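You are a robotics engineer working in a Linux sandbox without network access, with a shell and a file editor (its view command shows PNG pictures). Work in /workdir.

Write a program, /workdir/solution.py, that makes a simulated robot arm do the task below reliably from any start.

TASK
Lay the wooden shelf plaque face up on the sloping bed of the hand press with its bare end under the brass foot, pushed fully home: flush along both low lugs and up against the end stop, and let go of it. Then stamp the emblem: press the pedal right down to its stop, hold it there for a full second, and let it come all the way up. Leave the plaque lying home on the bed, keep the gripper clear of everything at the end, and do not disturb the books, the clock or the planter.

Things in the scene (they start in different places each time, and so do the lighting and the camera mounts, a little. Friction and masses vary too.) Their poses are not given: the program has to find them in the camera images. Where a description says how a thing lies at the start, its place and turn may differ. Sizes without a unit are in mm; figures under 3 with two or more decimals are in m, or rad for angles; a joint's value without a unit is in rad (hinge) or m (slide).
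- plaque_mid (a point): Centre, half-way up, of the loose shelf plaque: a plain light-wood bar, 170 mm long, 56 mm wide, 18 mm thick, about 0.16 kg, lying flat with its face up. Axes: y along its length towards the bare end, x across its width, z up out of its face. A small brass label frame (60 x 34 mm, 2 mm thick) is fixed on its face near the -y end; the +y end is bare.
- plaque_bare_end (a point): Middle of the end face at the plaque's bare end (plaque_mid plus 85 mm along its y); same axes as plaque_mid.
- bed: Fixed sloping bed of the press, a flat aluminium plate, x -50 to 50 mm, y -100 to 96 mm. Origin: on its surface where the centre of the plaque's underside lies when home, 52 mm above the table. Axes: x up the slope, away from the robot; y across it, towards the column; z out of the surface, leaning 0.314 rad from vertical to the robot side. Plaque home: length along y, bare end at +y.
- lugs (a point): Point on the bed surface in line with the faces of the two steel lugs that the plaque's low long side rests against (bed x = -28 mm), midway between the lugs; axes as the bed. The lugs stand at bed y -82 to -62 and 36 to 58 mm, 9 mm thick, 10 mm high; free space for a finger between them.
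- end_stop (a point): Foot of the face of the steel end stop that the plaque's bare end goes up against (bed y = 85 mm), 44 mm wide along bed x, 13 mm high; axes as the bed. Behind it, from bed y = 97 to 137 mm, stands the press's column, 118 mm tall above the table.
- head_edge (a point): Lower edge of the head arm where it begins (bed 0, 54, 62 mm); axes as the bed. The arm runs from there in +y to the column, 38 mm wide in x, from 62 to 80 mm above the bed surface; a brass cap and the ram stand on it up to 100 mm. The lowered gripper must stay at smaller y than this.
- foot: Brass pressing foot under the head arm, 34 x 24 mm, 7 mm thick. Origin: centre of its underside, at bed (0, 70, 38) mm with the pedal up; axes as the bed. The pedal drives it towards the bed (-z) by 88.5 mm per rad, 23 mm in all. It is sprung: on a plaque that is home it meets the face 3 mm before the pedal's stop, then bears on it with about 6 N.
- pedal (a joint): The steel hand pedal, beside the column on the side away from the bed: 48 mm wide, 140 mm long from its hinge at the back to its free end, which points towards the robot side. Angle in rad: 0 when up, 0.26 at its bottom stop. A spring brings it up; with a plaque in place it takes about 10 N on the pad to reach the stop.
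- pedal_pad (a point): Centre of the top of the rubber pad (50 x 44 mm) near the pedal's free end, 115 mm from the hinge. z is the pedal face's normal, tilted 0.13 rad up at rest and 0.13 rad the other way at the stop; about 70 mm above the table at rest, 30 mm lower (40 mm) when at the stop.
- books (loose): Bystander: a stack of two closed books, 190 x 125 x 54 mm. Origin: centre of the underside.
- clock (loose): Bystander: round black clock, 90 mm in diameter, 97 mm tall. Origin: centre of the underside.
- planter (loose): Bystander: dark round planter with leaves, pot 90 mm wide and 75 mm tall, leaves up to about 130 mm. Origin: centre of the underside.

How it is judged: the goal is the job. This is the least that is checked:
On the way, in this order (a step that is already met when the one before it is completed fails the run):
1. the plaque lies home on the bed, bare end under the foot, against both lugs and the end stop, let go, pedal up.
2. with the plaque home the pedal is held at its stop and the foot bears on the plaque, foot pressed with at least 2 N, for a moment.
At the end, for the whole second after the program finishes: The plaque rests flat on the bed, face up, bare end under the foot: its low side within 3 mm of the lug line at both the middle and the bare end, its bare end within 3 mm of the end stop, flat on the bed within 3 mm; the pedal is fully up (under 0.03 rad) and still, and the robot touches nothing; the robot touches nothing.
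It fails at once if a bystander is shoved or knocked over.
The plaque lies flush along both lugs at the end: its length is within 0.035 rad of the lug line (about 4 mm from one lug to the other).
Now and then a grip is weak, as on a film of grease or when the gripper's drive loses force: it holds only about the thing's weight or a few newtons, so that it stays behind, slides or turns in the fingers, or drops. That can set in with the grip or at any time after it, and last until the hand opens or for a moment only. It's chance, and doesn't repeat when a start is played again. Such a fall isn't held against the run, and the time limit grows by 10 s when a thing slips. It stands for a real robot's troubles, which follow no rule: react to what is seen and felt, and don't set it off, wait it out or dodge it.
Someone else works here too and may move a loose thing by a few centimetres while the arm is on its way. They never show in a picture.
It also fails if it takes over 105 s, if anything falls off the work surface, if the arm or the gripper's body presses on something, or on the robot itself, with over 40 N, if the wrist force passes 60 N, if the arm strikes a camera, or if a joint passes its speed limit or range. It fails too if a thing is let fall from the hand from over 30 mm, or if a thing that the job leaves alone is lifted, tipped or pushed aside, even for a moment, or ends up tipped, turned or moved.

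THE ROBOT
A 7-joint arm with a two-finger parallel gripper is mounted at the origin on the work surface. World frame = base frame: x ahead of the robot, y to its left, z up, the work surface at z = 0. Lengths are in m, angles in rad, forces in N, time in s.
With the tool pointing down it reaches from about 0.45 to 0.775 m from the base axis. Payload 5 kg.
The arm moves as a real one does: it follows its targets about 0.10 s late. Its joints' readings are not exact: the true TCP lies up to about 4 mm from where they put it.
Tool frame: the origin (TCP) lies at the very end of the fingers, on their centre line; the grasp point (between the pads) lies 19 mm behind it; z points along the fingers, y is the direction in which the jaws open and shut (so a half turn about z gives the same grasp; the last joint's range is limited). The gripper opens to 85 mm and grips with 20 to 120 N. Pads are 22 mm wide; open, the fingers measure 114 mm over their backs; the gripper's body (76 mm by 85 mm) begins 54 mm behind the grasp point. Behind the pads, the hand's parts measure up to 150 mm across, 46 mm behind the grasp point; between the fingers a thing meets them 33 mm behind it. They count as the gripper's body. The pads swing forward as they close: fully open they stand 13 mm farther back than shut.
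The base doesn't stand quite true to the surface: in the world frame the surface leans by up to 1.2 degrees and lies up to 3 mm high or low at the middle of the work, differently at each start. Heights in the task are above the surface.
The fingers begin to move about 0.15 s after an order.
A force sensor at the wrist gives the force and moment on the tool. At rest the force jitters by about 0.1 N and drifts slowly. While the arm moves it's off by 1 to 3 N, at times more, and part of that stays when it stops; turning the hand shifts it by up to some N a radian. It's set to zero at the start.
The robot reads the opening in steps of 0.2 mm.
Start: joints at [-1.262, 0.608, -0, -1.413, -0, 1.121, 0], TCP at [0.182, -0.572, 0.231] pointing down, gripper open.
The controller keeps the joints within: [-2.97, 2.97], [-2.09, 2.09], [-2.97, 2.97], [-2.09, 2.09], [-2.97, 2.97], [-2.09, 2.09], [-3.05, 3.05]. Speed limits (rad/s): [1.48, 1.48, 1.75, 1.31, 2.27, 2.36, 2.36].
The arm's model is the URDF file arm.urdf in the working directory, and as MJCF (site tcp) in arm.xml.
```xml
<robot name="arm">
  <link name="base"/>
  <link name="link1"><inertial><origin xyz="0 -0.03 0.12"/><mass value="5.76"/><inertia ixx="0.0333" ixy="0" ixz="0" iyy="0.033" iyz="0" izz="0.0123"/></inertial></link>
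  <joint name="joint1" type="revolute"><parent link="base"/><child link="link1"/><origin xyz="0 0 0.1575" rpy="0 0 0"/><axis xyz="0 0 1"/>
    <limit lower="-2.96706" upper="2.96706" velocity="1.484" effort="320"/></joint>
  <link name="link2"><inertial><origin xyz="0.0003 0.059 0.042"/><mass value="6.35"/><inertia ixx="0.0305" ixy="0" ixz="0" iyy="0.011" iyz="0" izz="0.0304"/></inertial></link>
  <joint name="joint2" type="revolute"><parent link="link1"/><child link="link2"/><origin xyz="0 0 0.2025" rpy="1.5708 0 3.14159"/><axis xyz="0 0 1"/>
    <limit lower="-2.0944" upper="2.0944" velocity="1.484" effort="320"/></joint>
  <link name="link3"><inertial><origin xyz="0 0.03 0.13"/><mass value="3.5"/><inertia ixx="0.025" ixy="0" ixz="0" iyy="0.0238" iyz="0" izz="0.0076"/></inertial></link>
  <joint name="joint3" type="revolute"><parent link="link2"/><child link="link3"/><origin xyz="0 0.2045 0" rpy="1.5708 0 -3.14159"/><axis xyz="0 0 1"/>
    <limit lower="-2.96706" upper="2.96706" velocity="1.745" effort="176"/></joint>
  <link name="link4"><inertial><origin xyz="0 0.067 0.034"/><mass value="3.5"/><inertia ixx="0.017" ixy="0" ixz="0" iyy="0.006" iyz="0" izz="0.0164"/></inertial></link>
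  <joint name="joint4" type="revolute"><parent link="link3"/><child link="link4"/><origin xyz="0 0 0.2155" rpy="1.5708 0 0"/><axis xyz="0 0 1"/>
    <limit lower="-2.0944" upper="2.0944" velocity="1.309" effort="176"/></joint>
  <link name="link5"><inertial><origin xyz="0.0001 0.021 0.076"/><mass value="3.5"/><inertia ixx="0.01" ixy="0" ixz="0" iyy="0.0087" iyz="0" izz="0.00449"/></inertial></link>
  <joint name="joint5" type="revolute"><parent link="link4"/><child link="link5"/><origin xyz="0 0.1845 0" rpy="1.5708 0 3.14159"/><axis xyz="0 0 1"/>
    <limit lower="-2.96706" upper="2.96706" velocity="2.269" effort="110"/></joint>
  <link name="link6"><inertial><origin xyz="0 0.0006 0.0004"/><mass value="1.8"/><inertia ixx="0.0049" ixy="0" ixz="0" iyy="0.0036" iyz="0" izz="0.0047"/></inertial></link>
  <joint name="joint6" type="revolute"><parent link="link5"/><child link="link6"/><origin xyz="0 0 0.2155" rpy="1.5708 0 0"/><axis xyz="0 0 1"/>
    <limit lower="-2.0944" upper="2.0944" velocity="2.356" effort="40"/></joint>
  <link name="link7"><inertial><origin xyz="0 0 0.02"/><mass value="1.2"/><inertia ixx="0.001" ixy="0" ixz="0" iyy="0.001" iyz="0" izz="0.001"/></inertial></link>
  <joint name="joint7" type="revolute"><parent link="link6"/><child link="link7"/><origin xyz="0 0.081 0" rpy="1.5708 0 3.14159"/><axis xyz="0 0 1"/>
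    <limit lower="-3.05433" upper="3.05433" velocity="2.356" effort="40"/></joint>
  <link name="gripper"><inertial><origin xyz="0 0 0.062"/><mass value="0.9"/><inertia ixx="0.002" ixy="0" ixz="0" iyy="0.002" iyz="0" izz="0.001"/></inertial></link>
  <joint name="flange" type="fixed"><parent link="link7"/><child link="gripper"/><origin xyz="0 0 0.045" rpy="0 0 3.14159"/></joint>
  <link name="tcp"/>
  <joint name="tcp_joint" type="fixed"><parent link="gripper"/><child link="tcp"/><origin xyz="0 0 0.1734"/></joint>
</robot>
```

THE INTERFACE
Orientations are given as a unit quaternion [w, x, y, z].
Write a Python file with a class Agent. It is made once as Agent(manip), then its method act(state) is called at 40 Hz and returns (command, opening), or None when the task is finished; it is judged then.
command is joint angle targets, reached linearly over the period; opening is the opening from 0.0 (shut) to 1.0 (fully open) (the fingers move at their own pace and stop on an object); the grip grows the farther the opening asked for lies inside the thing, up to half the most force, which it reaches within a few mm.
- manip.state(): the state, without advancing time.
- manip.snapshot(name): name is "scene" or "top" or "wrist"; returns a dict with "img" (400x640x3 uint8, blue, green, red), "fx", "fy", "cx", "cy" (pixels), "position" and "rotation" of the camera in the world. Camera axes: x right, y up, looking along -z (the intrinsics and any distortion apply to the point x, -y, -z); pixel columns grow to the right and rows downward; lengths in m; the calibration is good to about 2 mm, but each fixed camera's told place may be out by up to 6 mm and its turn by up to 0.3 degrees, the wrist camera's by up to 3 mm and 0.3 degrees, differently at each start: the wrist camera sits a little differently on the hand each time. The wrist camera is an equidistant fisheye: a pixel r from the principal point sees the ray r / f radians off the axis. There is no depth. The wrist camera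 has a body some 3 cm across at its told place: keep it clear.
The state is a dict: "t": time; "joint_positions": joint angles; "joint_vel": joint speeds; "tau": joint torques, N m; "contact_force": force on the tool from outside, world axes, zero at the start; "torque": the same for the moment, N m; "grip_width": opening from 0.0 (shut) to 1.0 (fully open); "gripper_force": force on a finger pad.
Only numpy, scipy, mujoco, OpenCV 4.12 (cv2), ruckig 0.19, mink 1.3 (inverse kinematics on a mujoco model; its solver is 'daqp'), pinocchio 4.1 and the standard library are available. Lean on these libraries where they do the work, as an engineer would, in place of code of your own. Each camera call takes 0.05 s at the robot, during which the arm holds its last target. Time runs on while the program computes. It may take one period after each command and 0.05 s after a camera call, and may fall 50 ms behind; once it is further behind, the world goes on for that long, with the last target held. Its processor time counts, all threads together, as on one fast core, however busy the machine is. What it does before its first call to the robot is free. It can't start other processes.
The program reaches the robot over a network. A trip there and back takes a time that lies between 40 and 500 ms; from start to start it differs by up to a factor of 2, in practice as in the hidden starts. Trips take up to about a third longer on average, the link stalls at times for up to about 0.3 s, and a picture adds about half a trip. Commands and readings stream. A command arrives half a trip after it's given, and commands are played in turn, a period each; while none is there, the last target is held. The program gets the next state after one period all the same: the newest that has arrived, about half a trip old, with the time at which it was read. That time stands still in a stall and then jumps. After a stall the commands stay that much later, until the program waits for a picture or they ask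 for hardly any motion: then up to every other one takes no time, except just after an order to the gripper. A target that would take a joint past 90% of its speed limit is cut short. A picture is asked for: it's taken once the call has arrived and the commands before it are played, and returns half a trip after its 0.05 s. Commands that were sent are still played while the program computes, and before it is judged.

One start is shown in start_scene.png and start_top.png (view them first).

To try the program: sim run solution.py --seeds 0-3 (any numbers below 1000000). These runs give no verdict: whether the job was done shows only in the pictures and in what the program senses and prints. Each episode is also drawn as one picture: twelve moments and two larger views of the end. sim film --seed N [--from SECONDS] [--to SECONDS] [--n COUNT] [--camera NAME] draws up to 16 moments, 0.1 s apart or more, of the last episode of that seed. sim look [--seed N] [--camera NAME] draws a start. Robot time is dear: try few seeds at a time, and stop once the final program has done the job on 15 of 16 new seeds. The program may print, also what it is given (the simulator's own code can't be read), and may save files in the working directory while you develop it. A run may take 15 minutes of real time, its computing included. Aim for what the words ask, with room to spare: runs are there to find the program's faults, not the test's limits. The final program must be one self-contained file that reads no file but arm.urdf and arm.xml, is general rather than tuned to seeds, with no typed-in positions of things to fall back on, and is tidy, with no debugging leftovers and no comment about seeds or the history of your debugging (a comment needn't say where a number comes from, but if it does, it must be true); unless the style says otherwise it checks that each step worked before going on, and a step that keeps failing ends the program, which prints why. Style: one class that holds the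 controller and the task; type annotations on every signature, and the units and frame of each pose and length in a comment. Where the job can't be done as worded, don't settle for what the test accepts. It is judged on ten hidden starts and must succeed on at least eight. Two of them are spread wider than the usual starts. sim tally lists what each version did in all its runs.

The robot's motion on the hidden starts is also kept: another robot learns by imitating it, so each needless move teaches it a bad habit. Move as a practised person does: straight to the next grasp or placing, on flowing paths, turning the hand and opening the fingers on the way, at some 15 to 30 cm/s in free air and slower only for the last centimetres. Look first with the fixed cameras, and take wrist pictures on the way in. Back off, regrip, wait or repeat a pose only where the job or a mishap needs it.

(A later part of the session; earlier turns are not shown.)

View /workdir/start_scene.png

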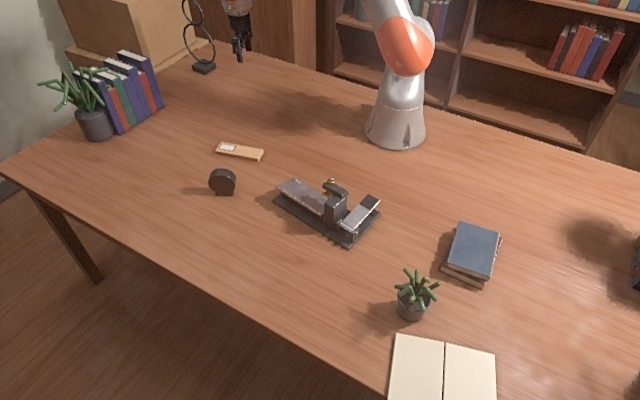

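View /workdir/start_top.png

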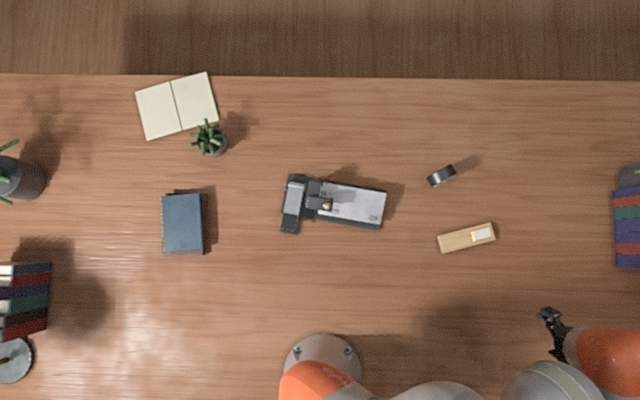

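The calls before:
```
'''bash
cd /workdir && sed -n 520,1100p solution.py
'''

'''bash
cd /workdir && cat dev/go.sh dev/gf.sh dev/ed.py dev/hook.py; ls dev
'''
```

```text
    def pick(self) -> Step:
        """Grasp the plaque across its width; True if the fingers hold it."""
        self.choose_grasp()
        goal, up = self.plaque @ self.grasp, self.plaque[:3, 2]
        above = pose(0.03 * up) @ goal
        # A plaque that has fallen against the press is approached by touch at the end.
        tight = not self.is_on_press() and self.crowding(
            goal[None], hand_points(self.opening), press_boxes(self.press) + base_boxes(self.press),
            0.004) > 0
        end = pose(0.008 * tight * up) @ goal
        path = self.quickest([[(above, NEAR, 0.0), (end, NEAR, 0.6)]] + [
            [(self.hover(), NEAR, 0.0), (end, NEAR, overlap)] for overlap in (0.5, 0.1)],
            hand_points(self.opening), self.obstacles())
        if not (yield from self.follow(path, self.bump_alarm())):
            self.report("the hand met something on its way down")
            yield from self.follow(self.blend([(above, NEAR, 0.0)]))
            return False
        if tight:
            yield from self.wait(0.6)
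            yield from self.press_along(-up, 5.0, 0.008, 0.0009)
            self.grasp = relative(self.plaque, self.hand())
        self.opening = GRIP_OPENING
        # The pads swing forward as they squeeze: yield to that, not to press on the support.
        self.grasp = pose((0, 0, 0.0008)) @ self.grasp
        yield from self.follow(self.blend([(self.plaque @ self.grasp, 0.002, 0.0)]))
        if (yield from self.wait(1.5, self.is_holding)):
            return True
        self.report("no grip on the plaque")
        yield from self.release()
        yield from self.follow(self.blend([(above, NEAR, 0.0)]))
        return False

    def place(self) -> Step:
        """Carry the plaque to the bed, push it home and let go; False if it was dropped."""
        x, y, z, *angles = to_coords(relative(self.bed(), self.plaque))
        if abs(x) < 0.02 and abs(y) < 0.05 and z < 0.003 and np.abs(angles[1:]).max() < 0.06:
            legs = [(self.plaque @ pose((0, 0, 0.006)) @ self.grasp, NEAR, 0.0),
                    (self.over_bed((0.004, min(y, -0.004), 0.006)), NEAR, 0.5)]
            path = self.blend(legs)
        else:
            # The hand's tilt is left a little short, which centres the camera over the bed.
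            path = self.route(self.over_bed(STAGING, skew=0.08), carrying=True)
        if not (yield from self.follow(path, self.has_dropped)):
            return False

        wrist = yield from self.wrist_picture()
        if self.has_dropped():
            return False
        if not self.measure_grasp(wrist):
            yield from self.feel_down()
            return False
        if not self.measure_press(wrist, self.held_plaque()):
            self.report("the bed is poorly seen; looking from lower down")
            lower = self.over_bed((0.004, STAGING[1], 0.014), skew=0.08)
            yield from self.follow(self.blend([(lower, NEAR, 0.0)]))
            wrist = yield from self.wrist_picture()
            if not self.measure_press(wrist, self.held_plaque()):
                raise TaskFailed("the wrist camera does not show the bed")

        fits = self.crowding(self.over_bed((0, 0, 0))[None], hand_points(WIDTH),
                             press_boxes(self.press)[1:], 0.003) == 0
        if not fits:
            self.report("the plaque has shifted too far in the fingers; setting it down")
        end = ENTRY[1] if fits else min(ENTRY[1], -0.013 - self.grasp[1, 3])  # m, bed y
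        # m, bed frame; higher if the plaque's height in the fingers is less sure
        entry = np.array([ENTRY[0], end, ENTRY[2] + (0.0 if self.precise else 0.002)])
        legs = self.entry_legs(entry)
        rest = self.state
        if not (yield from self.follow(self.blend(legs), self.has_dropped)):
            return False
        if fits:
            yield from self.push_home(entry, rest)
        self.plaque = self.bed() @ pose((0, 0 if fits else end, 0))
        yield from self.release()
        return True

    def push_home(self, entry: Array, rest: dict[str, Any]) -> Step:
        """Creep on until both lugs, the end stop and the bed push back.

        The plaque starts at `entry` (m, bed frame); `rest` is a state with it hanging free.
        The force is read about half a second after the command and the bed is stiff,
        so all is slow.
        """
        bed = self.bed()
        push = bed[:3, :3] * (-1, 1, -1)  # columns, in world: towards lugs, stop and bed
        between_lugs = apply(bed, (0, -0.012, 0))  # m, world
        expected = np.abs(entry)  # m along `push`, to where the picture puts the contacts
        most = expected + (0.0035, 0.004, 0.0)  # m along `push`
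        wanted = np.array([7.0, 8.0])  # N on the lugs and the stop
        gain = np.array([0.2e-3, 0.12e-3])  # m/s per N
        origin = from_coords(self.target)  # hand in world
        travel, turn = np.zeros(3), 0.0  # m along `push`; rad about bed z
        landed, felt = False, np.zeros(2, bool)
        for tick in range(round(7.0 / PERIOD)):
            hand, load = self.hand(), self.state["contact_force"] - rest["contact_force"]
            force = -load @ push
            twist = (self.state["torque"] - rest["torque"]
                     + np.cross(apply(hand, SENSOR) - between_lugs, load)) @ bed[:3, 2]
            sunk = (hand[:3, 3] - origin[:3, 3]) @ push[:, 2]
            landed = landed or force[2] > 6.0
            # The target is never far ahead of the last reading, which bounds the force.
            most[2] = (min(travel[2], max(sunk, -0.001)) if landed
                       else min(max(sunk, 0.0) + 0.0008, expected[2] + 0.0005))

            felt = force[:2] > 0.6 * wanted + 0.3 * max(force[2], 0.0)
            down = force[2] < 10.0 and (landed or travel[2] > expected[2] - 0.001)
            square = abs(twist) < 0.05 * force[0] or tick * PERIOD > 4.0  # not on one lug alone
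            if self.is_empty() or (down and square and (felt | (travel[:2] >= most[:2])).all()):
                break

            speed = np.r_[gain * (wanted - force[:2]), -0.001 if force[2] > 8.0 else 0.002]
            speed[:2] += np.clip(8 * (expected - travel)[:2], 0, (0.003, 0.005)) * ~felt
            travel = np.minimum(travel + speed * PERIOD, most)
            if force[0] > 2.0:
                turn = np.clip(turn + 0.014 * twist * PERIOD, -0.03, 0.03)
            target = np.eye(4)
            target[:3, :3] = Rotation.from_rotvec(turn * bed[:3, 2]).as_matrix() @ origin[:3, :3]
            target[:3, 3] = origin[:3, 3] + push @ travel
            self.target = to_coords(target)
            yield
        if not felt.all():
            self.report("the lugs and the end stop were not both felt")

    def feel_down(self) -> Step:
        """Set the plaque on the bed by touch, when its place in the fingers is unknown."""
        self.report("the plaque has moved in the fingers; setting it down by touch")
        down = -self.bed()[:3, 2]
        if not (yield from self.press_along(down, 6.0, 0.012, 0.005, self.has_dropped)):
            yield from self.press_along(down, 6.0, 0.020, 0.0012, self.has_dropped)
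        yield from self.release()

    def release(self) -> Step:
        """Open the fingers and wait until they are clear of the plaque."""
        self.opening = RELEASE_OPENING
        if not (yield from self.wait(2.5, lambda: self.width() > WIDTH + 0.004)):
            raise TaskFailed("the fingers do not open")

    def expect_fallen(self) -> None:
        """Expect the plaque flat on the bed or the table, below where it was last held."""
        self.report("the plaque has left the fingers")
        x, y, _, yaw, _, _ = to_coords(relative(self.press, self.plaque))
        on_bed = BED[0] < x < BED[1] and BED[2] < y < BED[3]
        self.plaque = (self.bed() if on_bed else self.press) @ pose((x, y, 0), yaw)

    def stamp(self) -> Step:
        """Press the pedal to its stop, hold it there, let it up and stand clear."""
        x, y, top = PAD_IN_PRESS[:3, 3] + (-0.001, 0.003, 0)  # m, press frame

        def at(*place: float) -> Array:
            return self.press @ pose(place)

        self.opening = 0.0
        down = -self.press[:3, 2]
        legs = [(at(x - 0.008, 0.0, 0.135), FAST, 0.0), (at(x, y, 0.125), FAST, 0.7)]
        for _ in range(2):
            legs += [(at(x, y, top + 0.004), NEAR, 0.6),
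                     (at(x - 0.002, y, top - PAD_TRAVEL), PEDAL_SPEED, 0.45)]
            yield from self.lower_pedal(self.blend(legs), down)
            # The springs take about 10 N; much more than that is the stop.
            stopped = yield from self.press_along(down, 15.0, 0.016, 0.0019)
            held = stopped and (yield from self.hold_down(down))
            yield from self.follow(self.blend([(at(x, y, top), PEDAL_SPEED, 0.0),
                                               (at(x, y, top + 0.045), NEAR, 0.4)]))
            if held:
                break
            self.report("the pedal's stop was not felt")
            legs = []
        else:
            raise TaskFailed("the pedal does not reach its stop")

        for _ in range(3):
            wrist = yield from self.wrist_picture()
            if self.is_pedal_up(wrist):
                self.report("stamped; the pedal is up and the hand is clear")
                return
        raise TaskFailed("the pedal is not seen to have come up")

    def lower_pedal(self, approach: Array, down: Array) -> Step:
        """Play the approach onto the pad and carry on along `down` (world) to just above the stop.

        The stop lies a full travel below any height at which the fingertips were still free.
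        """
        pad = (self.press @ PAD_IN_PRESS)[:3, 3] @ down  # m along `down`, as are the others
        free, touched = pad - 0.007, False

        def feel() -> None:
            nonlocal free, touched
            depth = self.hand()[:3, 3] @ down
            touched = touched or (depth > pad - 0.010 and self.state["gripper_force"] > 0.1)
            if not touched:
                free = np.clip(depth, free, pad + 0.005)

        for _ in self.follow(approach[approach[:, :3] @ down < pad + 0.010]):
            feel()
            yield
        for _ in range(round(2.5 / PERIOD)):
            feel()
            left = free + PAD_TRAVEL - 0.001 - self.target[:3] @ down
            if left < 0.0005 and (touched or free >= pad + 0.005):
                return
            self.target[:3] += down * min(PEDAL_SPEED, 8 * left) * PERIOD
            yield

    def hold_down(self, direction: Array) -> Step:
        """Bear along a world direction with about 20 N; True after a good second at the stop."""
        since = self.state["t"]
        for _ in range(round(4.0 / PERIOD)):
            force = -self.state["contact_force"] @ direction
            if force < 13.5:
                since = self.state["t"]
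            # The readings are late and so is the release, which adds to the time held.
            if self.state["t"] - since > 1.05:
                return True
            self.target[:3] += direction * 5e-5 * (21.0 - force) * PERIOD
            yield
        return False

    # ------------------------------------------------------------ sensing

    def hand(self) -> Array:
        """Hand in world, from the joint readings."""
        self.data.qpos[:] = self.state["joint_positions"]
        mujoco.mj_kinematics(self.model, self.data)
        site, tool = self.data.site("tcp"), np.eye(4)
        tool[:3, :3], tool[:3, 3] = site.xmat.reshape(3, 3), site.xpos
        return tool @ TOOL_IN_HAND

    def bed(self) -> Array:
        """Bed in world."""
        return self.press @ BED_IN_PRESS

    def width(self) -> float:
        """Measured opening (m)."""
        return self.state["grip_width"] * FULL_OPENING

    def is_holding(self) -> bool:
        return abs(self.width() - WIDTH) < 0.003 and self.state["gripper_force"] > 8.0

    def is_empty(self) -> bool:
        return self.width() < GRIP_OPENING + 0.0006 and self.state["gripper_force"] < 1.0

    def held_plaque(self) -> Array:
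        """Plaque in world, if it is in the fingers."""
        return self.hand() @ np.linalg.inv(self.grasp)

    def has_dropped(self) -> bool:
        """Whether the plaque has left the fingers; until then, note where it is."""
        if not self.is_empty():
            self.plaque = self.held_plaque()
        return self.is_empty()

    def is_on_press(self) -> bool:
        x, y, z = relative(self.bed(), self.plaque)[:3, 3]
        return abs(x) < 0.05 and abs(y) < 0.1 and abs(z) < 0.02

    def is_home(self) -> bool:
        """Whether the plaque lies home; a reading inside the lugs or the stop is only noise."""
        error = to_coords(relative(self.bed(), self.plaque))
        low = (-0.0025, -0.0015, -0.003, -0.018, -0.07, -0.035)
        high = (0.0016, 0.0035, 0.003, 0.018, 0.07, 0.035)
        return bool(((low < error) & (error < high)).all())

    def bump_alarm(self) -> Callable[[], bool]:
        """A test for a wrist force well beyond the present one."""
        rest = self.state["contact_force"].copy()
        return lambda: np.linalg.norm(self.state["contact_force"] - rest) > 12.0

    def snapshot(self, camera: str) -> Picture:
        picture = prepare(self.manip.snapshot(camera), fisheye=camera == "wrist")
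        self.state = self.manip.state()
        picture["screens"] = hand_boxes(self.hand(), self.width())
        return picture

    def wrist_picture(self) -> Step:
        """Let the lagging arm arrive, then take a wrist picture."""
        yield from self.wait(0.125)
        return self.snapshot("wrist")

    def search_plaque(self, picture: Picture, centre: Sequence[float],
                      span: Sequence[float]) -> bool:
        """Find the plaque roughly, within `span` of `centre` (m, world) or on the bed."""
        turns = np.arange(-np.pi, np.pi, 0.2)
        places = [(pose(centre), span)]
        if self.press[:3, 3].any():
            places.append((self.bed(), (0.05, 0.1)))
        plaque, _ = max((match(picture, PLAQUE_LOOK, around, THICKNESS, size, turns, 0.01,
                               picture["screens"]) for around, size in places),
                        key=lambda found: found[1])
        plaque, score = match(picture, PLAQUE_LOOK, plaque, THICKNESS, (0.012, 0.012),
                              np.arange(-0.15, 0.16, 0.05), 0.003, picture["screens"])
        found = score > 0.3 and shows_card(picture, plaque, picture["screens"])
        if found:
            self.plaque = plaque
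        return found

    def measure_plaque(self, wrist: Picture) -> bool:
        """Fit the plaque's pose near where it is expected, as flat as it is expected to lie."""
        screens = wrist["screens"] + press_boxes(self.press)[3:]
        on_known_bed = self.is_on_press() and self.bed_seen
        height, tilt = (0.0005, 0.006) if on_known_bed else (0.005, 0.009)  # m, rad
        spread = (0.01, 0.01, height, tilt, tilt, 0.1)
< truncated lines 302-306 >
...), fit_plaque(wrist, guess, spread, screens),
                                key=lambda fit: fit[1])
        if share > 0.8:
            self.plaque, self.precise = plaque, True
        return share > 0.8

    def measure_fallen_plaque(self, wrist: Picture) -> bool:
        """Fit the pose of a plaque that is roughly found but may lie at any height and slant."""
        screens = wrist["screens"] + press_boxes(self.press)[3:]
        eye = wrist["position"]
        ray = apply(self.plaque, (0, 0, THICKNESS)) - eye
        yaw = to_coords(self.plaque)[3]
        starts = []
        for height, pitch, roll in product((0.0, 0.025, 0.055), (-0.3, 0, 0.3), (-0.3, 0, 0.3)):
            face = eye + ray * (self.press[2, 3] + height + THICKNESS - eye[2]) / ray[2]
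            starts.append(match(wrist, PLAQUE_LOOK, pose(face, yaw, pitch, roll)
                                @ pose((0, 0, -THICKNESS)), THICKNESS, (0.02, 0.02),
                                np.arange(-0.16, 0.17, 0.08), 0.005, screens))
        fits = []
        for start, _ in sorted(starts, key=lambda found: -found[1])[:8]:
            spread = (0.01, 0.01, 0.02, 0.15, 0.1, 0.1)
            start = fit_edges(wrist, PLAQUE_EDGES, start, spread, screens, (14, 10, 7))[0]
            fits.append(fit_plaque(wrist, start, spread, screens))
        plaque, share = max(fits, key=lambda fit: fit[1])
        if share > 0.8:
            self.plaque, self.precise = plaque, False
        return share > 0.8

    def measure_grasp(self, wrist: Picture) -> bool:
        """Fit where the plaque sits in the fingers, where it may have slid or turned."""
        hand, screens = self.hand(), wrist["screens"]
        guess = hand @ np.linalg.inv(self.grasp)
        # Closing only centres the plaque; the rest was seen better while it lay flat.
        plaque, share = fit_plaque(wrist, guess, (0.003, 2e-4, 2e-4, 0.004, 0.003, 0.003), screens)
        if share < 0.8 or not self.precise:
            guess = guess @ pose((relative(guess, plaque)[0, 3], 0, 0))
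            pads = hand @ pose((0, 0, 0.010))
            slips = np.array([(0, y, z, 0, 0, roll) for y, z, roll in product(
                np.arange(-0.03, 0.031, 0.003), (-0.008, -0.004, 0), np.arange(-0.6, 0.61, 0.04))])
            guess = best_aligned(wrist, PLAQUE_EDGES[::3],
                                 pads @ from_coords(slips) @ relative(pads, guess), screens)
            slipped, slipped_share = fit_plaque(
                wrist, guess, (0.003, 0.005, 0.005, 0.05, 0.02, 0.01), screens)
            if slipped_share > share + (0.08 if self.precise else -0.03):
                plaque, share, self.precise = slipped, slipped_share, False
        if share > GOOD_FIT:
            self.grasp = relative(plaque, hand)
        return share > GOOD_FIT

    def measure_press(self, wrist: Picture, plaque: Array) -> bool:
        """Fit the bed's edges where they show past the plaque (pose in world)."""
        screens = wrist["screens"] + press_boxes(self.press)[3:] + [plaque_box(plaque, 0.001)]
        shifts, lifts = np.arange(-0.015, 0.0151, 0.0025), (-0.005, 0, 0.005)
        if self.bed_seen:
            shifts, lifts = shifts[5:8], (0,)
        moves = np.array([(*move, 0, 0, 0) for move in product(shifts, shifts, lifts)])
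        edges = PRESS_EDGES[PRESS_EDGES[:, 0, 1] < 0][::2]  # the half nearer the camera
        guess = best_aligned(wrist, edges, self.press @ from_coords(moves), screens)
        press, share, spread = fit_edges(wrist, BED_EDGES, guess,
                                         (0.005, 0.005, 0.005, 0.008, 0.006, 0.02), screens,
                                         grey=True)
        good = share > 0.85 and spread[:3].max() < 0.0015
        if good:
            self.press, self.bed_seen = press, True
        elif share > 0.8 and spread[:2].max() < 0.0015 and not self.bed_seen:
            # With one long side hidden the height is open, but the place serves to aim again.
            self.press = self.press @ pose((*relative(self.press, press)[:2, 3], 0))
        return good

    def is_pedal_up(self, wrist: Picture) -> bool:
        """Whether the rubber pad is seen near its rest height, rather than stuck below it."""
        rest = self.press @ PAD_IN_PRESS
        pad, share, _ = fit_edges(wrist, outline(PAD, 0.0), rest,
                                  (0.003, 0.003, 0.005, 0.01, 0.01, 0.02), wrist["screens"])
        return share > 0.4 and relative(rest, pad)[2, 3] > -0.010

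    # ------------------------------------------------------------ planning

    def obstacles(self) -> list[Box]:
        """The bed, then the rest of the press, then the clock."""
        clock = [] if self.clock is None else clock_boxes(self.clock)
        return press_boxes(self.press) + base_boxes(self.press) + clock

    @staticmethod
    def crowding(hands: Array, points: Array, boxes: Iterable[Box],
                 wanted: float = CLEARANCE) -> float:
        """How far a stack of hand poses in world falls short of the wanted clearance (m).

        `points` are in the hand frame. A pose counts 0 when clear, and steeply more
        within the last 3 mm.
        """
        world = apply(hands, points)
        gap = np.min([box_distance(world, box).min(-1) for box in boxes], axis=0)
        return float(sum(np.square(np.maximum(1 - gap / limit, 0)).sum() for limit in (wanted, 0.003)))

    @staticmethod
    def shortfall(hand: Array) -> float:
        """How much (m) a hand pose in world is too near the shoulder for the elbow's limit."""
        return max(LEAST_REACH - float(np.linalg.norm(apply(hand, WRIST) - SHOULDER)), 0.0)

    def over_bed(self, place: Sequence[float], skew: float = 0.0) -> Array:
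        """Hand in world that holds the plaque at `place` (m, bed frame).

        The plaque is tilted less than the bed by `skew` (rad), or by as much more as
        the elbow's limit demands; its upper edge then keeps the given height.
        """
        x, y, z = place
        for tilt in skew + np.arange(0, 0.3, 0.005):
            centre = (x - WIDTH / 2 * (1 - np.cos(tilt)), y, z + WIDTH / 2 * np.sin(tilt))
            hand = self.bed() @ pose(centre, pitch=tilt) @ self.grasp
            if self.shortfall(hand) == 0:
                break
        return hand

    def hover(self) -> Array:
        """Hand in world above the grasp, raised further until it is clear of everything."""
        hand = self.plaque @ pose((0, 0, HOVER)) @ self.grasp
        for _ in range(8):
            if self.crowding(hand[None], hand_points(self.opening), self.obstacles(), 0.010) == 0:
                break
            hand = pose((0, 0, 0.012)) @ hand
        return hand

    def entry_legs(self, entry: Array) -> list[Leg]:
        """The way of the held plaque to the place `entry` (m, bed frame).

        It comes down enough to pass under the foot, yet keeps the lower finger above
        the nearer lug until it has gone by.
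        """
        _, y, z = relative(self.bed(), self.held_plaque())[:3, 3]
        past_lug = min(-0.043 - self.grasp[1, 3], entry[1])
        legs = []
        if z > 0.011:
            y = min(STAGING[1] + 0.008, entry[1])
            legs.append((self.over_bed((0.004, y, 0.011)), NEAR, 0.0))
        if y < past_lug - 0.003:
            legs.append((self.over_bed((0.004, past_lug, 0.010)), NEAR, 0.5))
        return legs + [(self.over_bed(entry), NEAR, 0.5)]

    def choose_grasp(self) -> None:
        """Set the grasp and opening that best suit both the plaque's place and the bed.

        Upright at the plaque's balance point is preferred. Shifting along the plaque or
        leaning about the jaw axis avoids a neighbour, or reaches a bed close to the robot.
        """
        obstacles, lugs_and_head = self.obstacles(), press_boxes(self.press)[1:]
        lifts = self.plaque @ np.array([pose((0, 0, z)) for z in (0, 0.02, 0.04)])
        options = []
        for shift, lean in product((0, -0.012, 0.012, -0.024, 0.022),
                                   (0, 0.15, 0.3, 0.45, 0.6, -0.2)):
            grasp = pose((0, shift - 0.010, 0.002 + 0.010 * abs(np.sin(lean))), roll=lean)
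            home = self.bed() @ grasp
            cost = (3 * lean ** 2 + 5 * lean ** 4 + max(0.3 * lean, -1.2 * lean) + 8 * abs(shift)
                    + 25 * self.shortfall(home) + 1000 * self.shortfall(home) ** 2
                    + 300 * self.shortfall(self.plaque @ grasp)
                    + 10 * self.crowding(home[None], hand_points(WIDTH), lugs_and_head, 0.012))
            options += [(cost + extra, opening, pose((0, 0, higher)) @ grasp)
                        for opening, higher, extra in
                        ((0.080, 0.0, 0.0), (0.068, 0.0, 0.2), (0.068, 0.004, 1.0))]
        if self.is_on_press():
            obstacles = obstacles[1:]
        best = np.inf
        for cost, opening, grasp in sorted(options, key=lambda option: option[0]):
            if cost >= best:
                break
            cost += 3 * self.crowding(lifts @ grasp, hand_points(opening), obstacles)
            if cost < best:
                best, self.opening, self.grasp = cost, opening, grasp

    def route(self, goal: Array, carrying: bool = False) -> Array:
        """The quickest clear arch to a hand pose in world: up, across and down, blended."""
        here = from_coords(self.target)
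        points, boxes = hand_points(max(self.opening, self.width())), self.obstacles()
        back_out = []
        if carrying:
            points = np.r_[points, apply(np.linalg.inv(self.grasp), PLAQUE_POINTS)]
            if self.is_on_press():
                y = relative(self.bed(), self.plaque)[1, 3]
                here = pose(self.bed()[:3, :3] @ (0, min(STAGING[1] - y, 0), 0.005)) @ here
                back_out = [(pose(self.bed()[:3, 2] * 0.005) @ from_coords(self.target), NEAR, 0.0),
                            (here, NEAR, 0.3)]
        else:
            boxes.append(plaque_box(self.plaque, 0.0))
        direct = [(goal, FAST, 0.0)]
        if np.linalg.norm(relative(here, goal)[:2, 3]) < 0.01 and not carrying:
            return self.blend(direct)
        options = [] if carrying else [direct]
        for extra, overlap in product((0.0, 0.02, 0.045, 0.08), (0.9, 0.55, 0.2)):
            apex = goal[2, 3] + extra
            above_here = pose((0, 0, max(apex - here[2, 3], 0))) @ here
            options.append(back_out + [(above_here, 0.8 * FAST, 0.3),
                                       (pose((0, 0, extra)) @ goal, FAST, overlap),
                                       (goal, NEAR, overlap)])
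        return self.quickest(options, points, boxes)

    def quickest(self, options: Iterable[Sequence[Leg]], points: Array, boxes: list[Box]) -> Array:
        """The path that best trades time against clearance of `points` (m, hand frame)."""
        best, best_cost = None, np.inf
        for path in sorted(map(self.blend, options), key=len):
            cost = len(path) * PERIOD
            if cost >= best_cost:
                break
            cost += 2 * self.crowding(from_coords(path[::3]), points, boxes)
            if cost < best_cost:
                best, best_cost = path, cost
        return best

    def blend(self, legs: Sequence[Leg]) -> Array:
        """Hand coordinates in world, a row per period, along straight legs that overlap."""
        last, end, duration, parts = self.target, 0, 0, []
        for goal, speed, overlap in legs:
            coords = to_coords(goal)
            # Take the yaw within half a turn of the middle of the last joint's range.
            middle = np.arctan2(coords[1], coords[0]) + np.pi / 2
            coords[3] = (coords[3] - middle + np.pi) % (2 * np.pi) - np.pi + middle
            change, last = coords - last, coords
            profile = self.profile(np.linalg.norm(change[:3]), np.linalg.norm(change[3:]), speed)
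            begin = end - round(overlap * min(duration, len(profile)))
            parts.append((begin, profile, change))
            end, duration = begin + len(profile), len(profile)
        path = np.tile(self.target, (end, 1))
        for begin, profile, change in parts:
            path[begin:begin + len(profile)] += profile[:, None] * change
            path[begin + len(profile):] += change
        return path

    @staticmethod
    def profile(distance: float, angle: float, speed: float) -> Array:
        """Jerk-limited progress from 0 to 1, per period, over a distance (m) and angle (rad)."""
        limits = np.minimum(np.array([speed, 0.8, 5.0]) / max(distance, 1e-5),
                            np.array([1.2, 3.0, 20.0]) / max(angle, 1e-4))
        request, trajectory = ruckig.InputParameter(1), ruckig.Trajectory(1)
        request.current_position, request.target_position = [0.0], [1.0]
        request.max_velocity, request.max_acceleration, request.max_jerk = limits[:, None].tolist()
        ruckig.Ruckig(1).calculate(request, trajectory)
        count = int(trajectory.duration / PERIOD) + 1
        return np.array([trajectory.at_time(trajectory.duration * (k + 1) / count)[0][0]
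                         for k in range(count)])

    # ------------------------------------------------------------ moving

    def follow(self, path: Array, alarm: Callable[[], bool] = lambda: False) -> Step:
        """Play a path, slower where a joint nears its limit; brake and give False on an alarm."""
        path = np.vstack([self.target, path])
        position, rate, braking = 0.0, 1.0, False
        while position < len(path) - 1 and rate > 0:
            braking = braking or alarm()
            if braking:
                rate = max(rate - 0.125, 0.0)
            else:
                rate = min(1.0, rate + 0.04, rate * 0.7 / max(self.joint_load, 0.1))
            position = min(position + rate, len(path) - 1)
            row = min(int(position), len(path) - 2)
            self.target = path[row] + (position - row) * (path[row + 1] - path[row])
            yield
        return not braking

    def press_along(self, direction: Array, force: float, distance: float, lead: float,
                    alarm: Callable[[], bool] = lambda: False) -> Step:
        """Creep along a world direction, at most `distance` (m); True once `force` (N) is met.

        The target never gets more than `lead` (m) ahead of the last reading, which bounds
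        the force however late the readings come.
        """
        origin = self.target[:3].copy()
        travel = 0.0
        for _ in range(round((2.0 + distance / lead) / PERIOD)):
            if -self.state["contact_force"] @ direction > force:
                return True
            reached = (self.hand()[:3, 3] - origin) @ direction
            if alarm() or reached > distance - 0.0005:
                break
            travel = max(travel, min(travel + 3 * lead * PERIOD, max(reached, 0) + lead, distance))
            self.target[:3] = origin + travel * direction
            yield
        return False
```

```text
cd /workdir; cat solution.py dev/hook.py > dev/dbg.py; sim run dev/dbg.py --seeds $1
cd /workdir; (cat solution.py dev/hook.py; echo "MODE='$1';SLIPW=${3:-56};SLIPN=${4:-20}"; cat dev/fault.py) > dev/f_$1.py; echo == $1; sim run dev/f_$1.py --seeds $2 | cut -c1-170
s=open('/workdir/solution.py').read()
def rep(a,b):
    global s
    assert s.count(a)>=1,a
    s=s.replace(a,b)
def between(a,b,new):
    global s
    i=s.index(a);j=s.index(b,i);s=s[:i]+new+s[j:]
def save(): open('/workdir/solution.py','w').write(s)

import pickle, time as _time
np.set_printoptions(suppress=True,precision=2,linewidth=200)
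_A=Agent;_fit=fit_edges;_last={}
def fit_edges(*a,**k):
    r=_fit(*a,**k);_last['r']=r;_last['n']=_last.get('n',0)+1;return r
def _mm(T): return to_coords(T)*1e3
class Agent(_A):
    def __init__(s,m):
        s.log=[];s.pics=[];s.name=f'/workdir/data/run_{_time.time_ns()}.pkl';s.dumped=0;s.tag='';super().__init__(m);print(s.name)
    def dump(s): pickle.dump((s.log,s.pics),open(s.name,'wb'))
    def act(s,st):
        r=super().act(st);s.log.append((s.tag,s.target.copy(),s.opening,st,s.press,s.joint_load))
        if r is None or (np.linalg.norm(st['contact_force'])>42 and st['t']>s.dumped+1): s.dump();s.dumped=st['t']
        return r
    def snapshot(s,c):
        p=super().snapshot(c);s.pics.append(dict({k:v for k,v in p.items() if k not in('maps','colour')},state=s.state,press=s.press,plaque=s.plaque,grasp=s.grasp,clock=s.clock,tag=s.tag));s.dump();_last['n']=0;return p
    def _p(s,n,ok,x):
        r=_last['r'];s.report(f'{n} {ok} {x} share {r[1]:.2f} sd {r[2]*1e3} fits {_last["n"]}')
    def survey(s):
        super().survey();s.report(f'press {_mm(s.press)[[0,1,3]]} plaque {_mm(s.plaque)[[0,1,3]]} clock {None if s.clock is None else _mm(relative(s.plaque,s.clock))[[0,1,3]]}')
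    def measure_plaque(s,w):
        a=s.plaque;ok=super().measure_plaque(w);s._p("HOME" if s.is_on_press() else "plaque",ok,_mm(relative(a,s.plaque)));return ok
    def measure_fallen_plaque(s,w):
        ok=super().measure_fallen_plaque(w);s._p("fallen",ok,_mm(relative(s.press,s.plaque)));return ok
    def measure_grasp(s,w):
        a=s.grasp;ok=super().measure_grasp(w);s._p('grasp',ok,f'{_mm(a)[[1,5]]} d {_mm(s.grasp)-_mm(a)} w {s.width()*1e3:.1f} f {s.state["gripper_force"]:.0f}');return ok
    def measure_press(s,w,k):
        a=s.press;ok=super().measure_press(w,k);s._p('press',ok,_mm(relative(a,s.press)))

        return ok
    def is_pedal_up(s,w):
        ok=super().is_pedal_up(w);s._p('pad',ok,_mm(relative(s.press@PAD_IN_PRESS,_last['r'][0])));return ok
    def push_home(s,e,rest):
        t=s.state['t'];yield from super().push_home(e,rest)
        s.report(f'pushed {s.state["t"]-t:.2f}s F {(s.state["contact_force"]-rest["contact_force"])@s.bed()[:3,:3]} at {_mm(relative(s.bed(),s.hand()@np.linalg.inv(s.grasp)))}')
    def hold_down(s,d):
        s.report(f'stop at {_mm(relative(s.press,s.hand()))}');return (yield from super().hold_down(d))
def _wrap(n):
    f=getattr(Agent,n)
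    def g(s,*a,**k):
        s.tag=n;return (yield from f(s,*a,**k))
    setattr(Agent,n,g)
for _n in 'inspect pick place push_home release stamp hold_down feel_down'.split(): _wrap(_n)
all.py
base.py
dbg.py
e.py
e2.py
e3.py
e4.py
e5.py
e6.py
e7.py
e8.py
ed.py
f_bed.py
f_behind.py
f_edge.py
f_fuse.py
f_lug.py
f_mid.py
f_piv1.py
f_piv2.py
f_slip.py
fault.py
fit.py
gf.sh
go.sh
hook.py
mk.py
mont.py
o.py
off.py
off2.py
ov.py
p1.py
p2.py
plot.py
show.py
snap.py
srch.py
t1.py
t2.py
t3.py
t4.py
v.py
z.py
```

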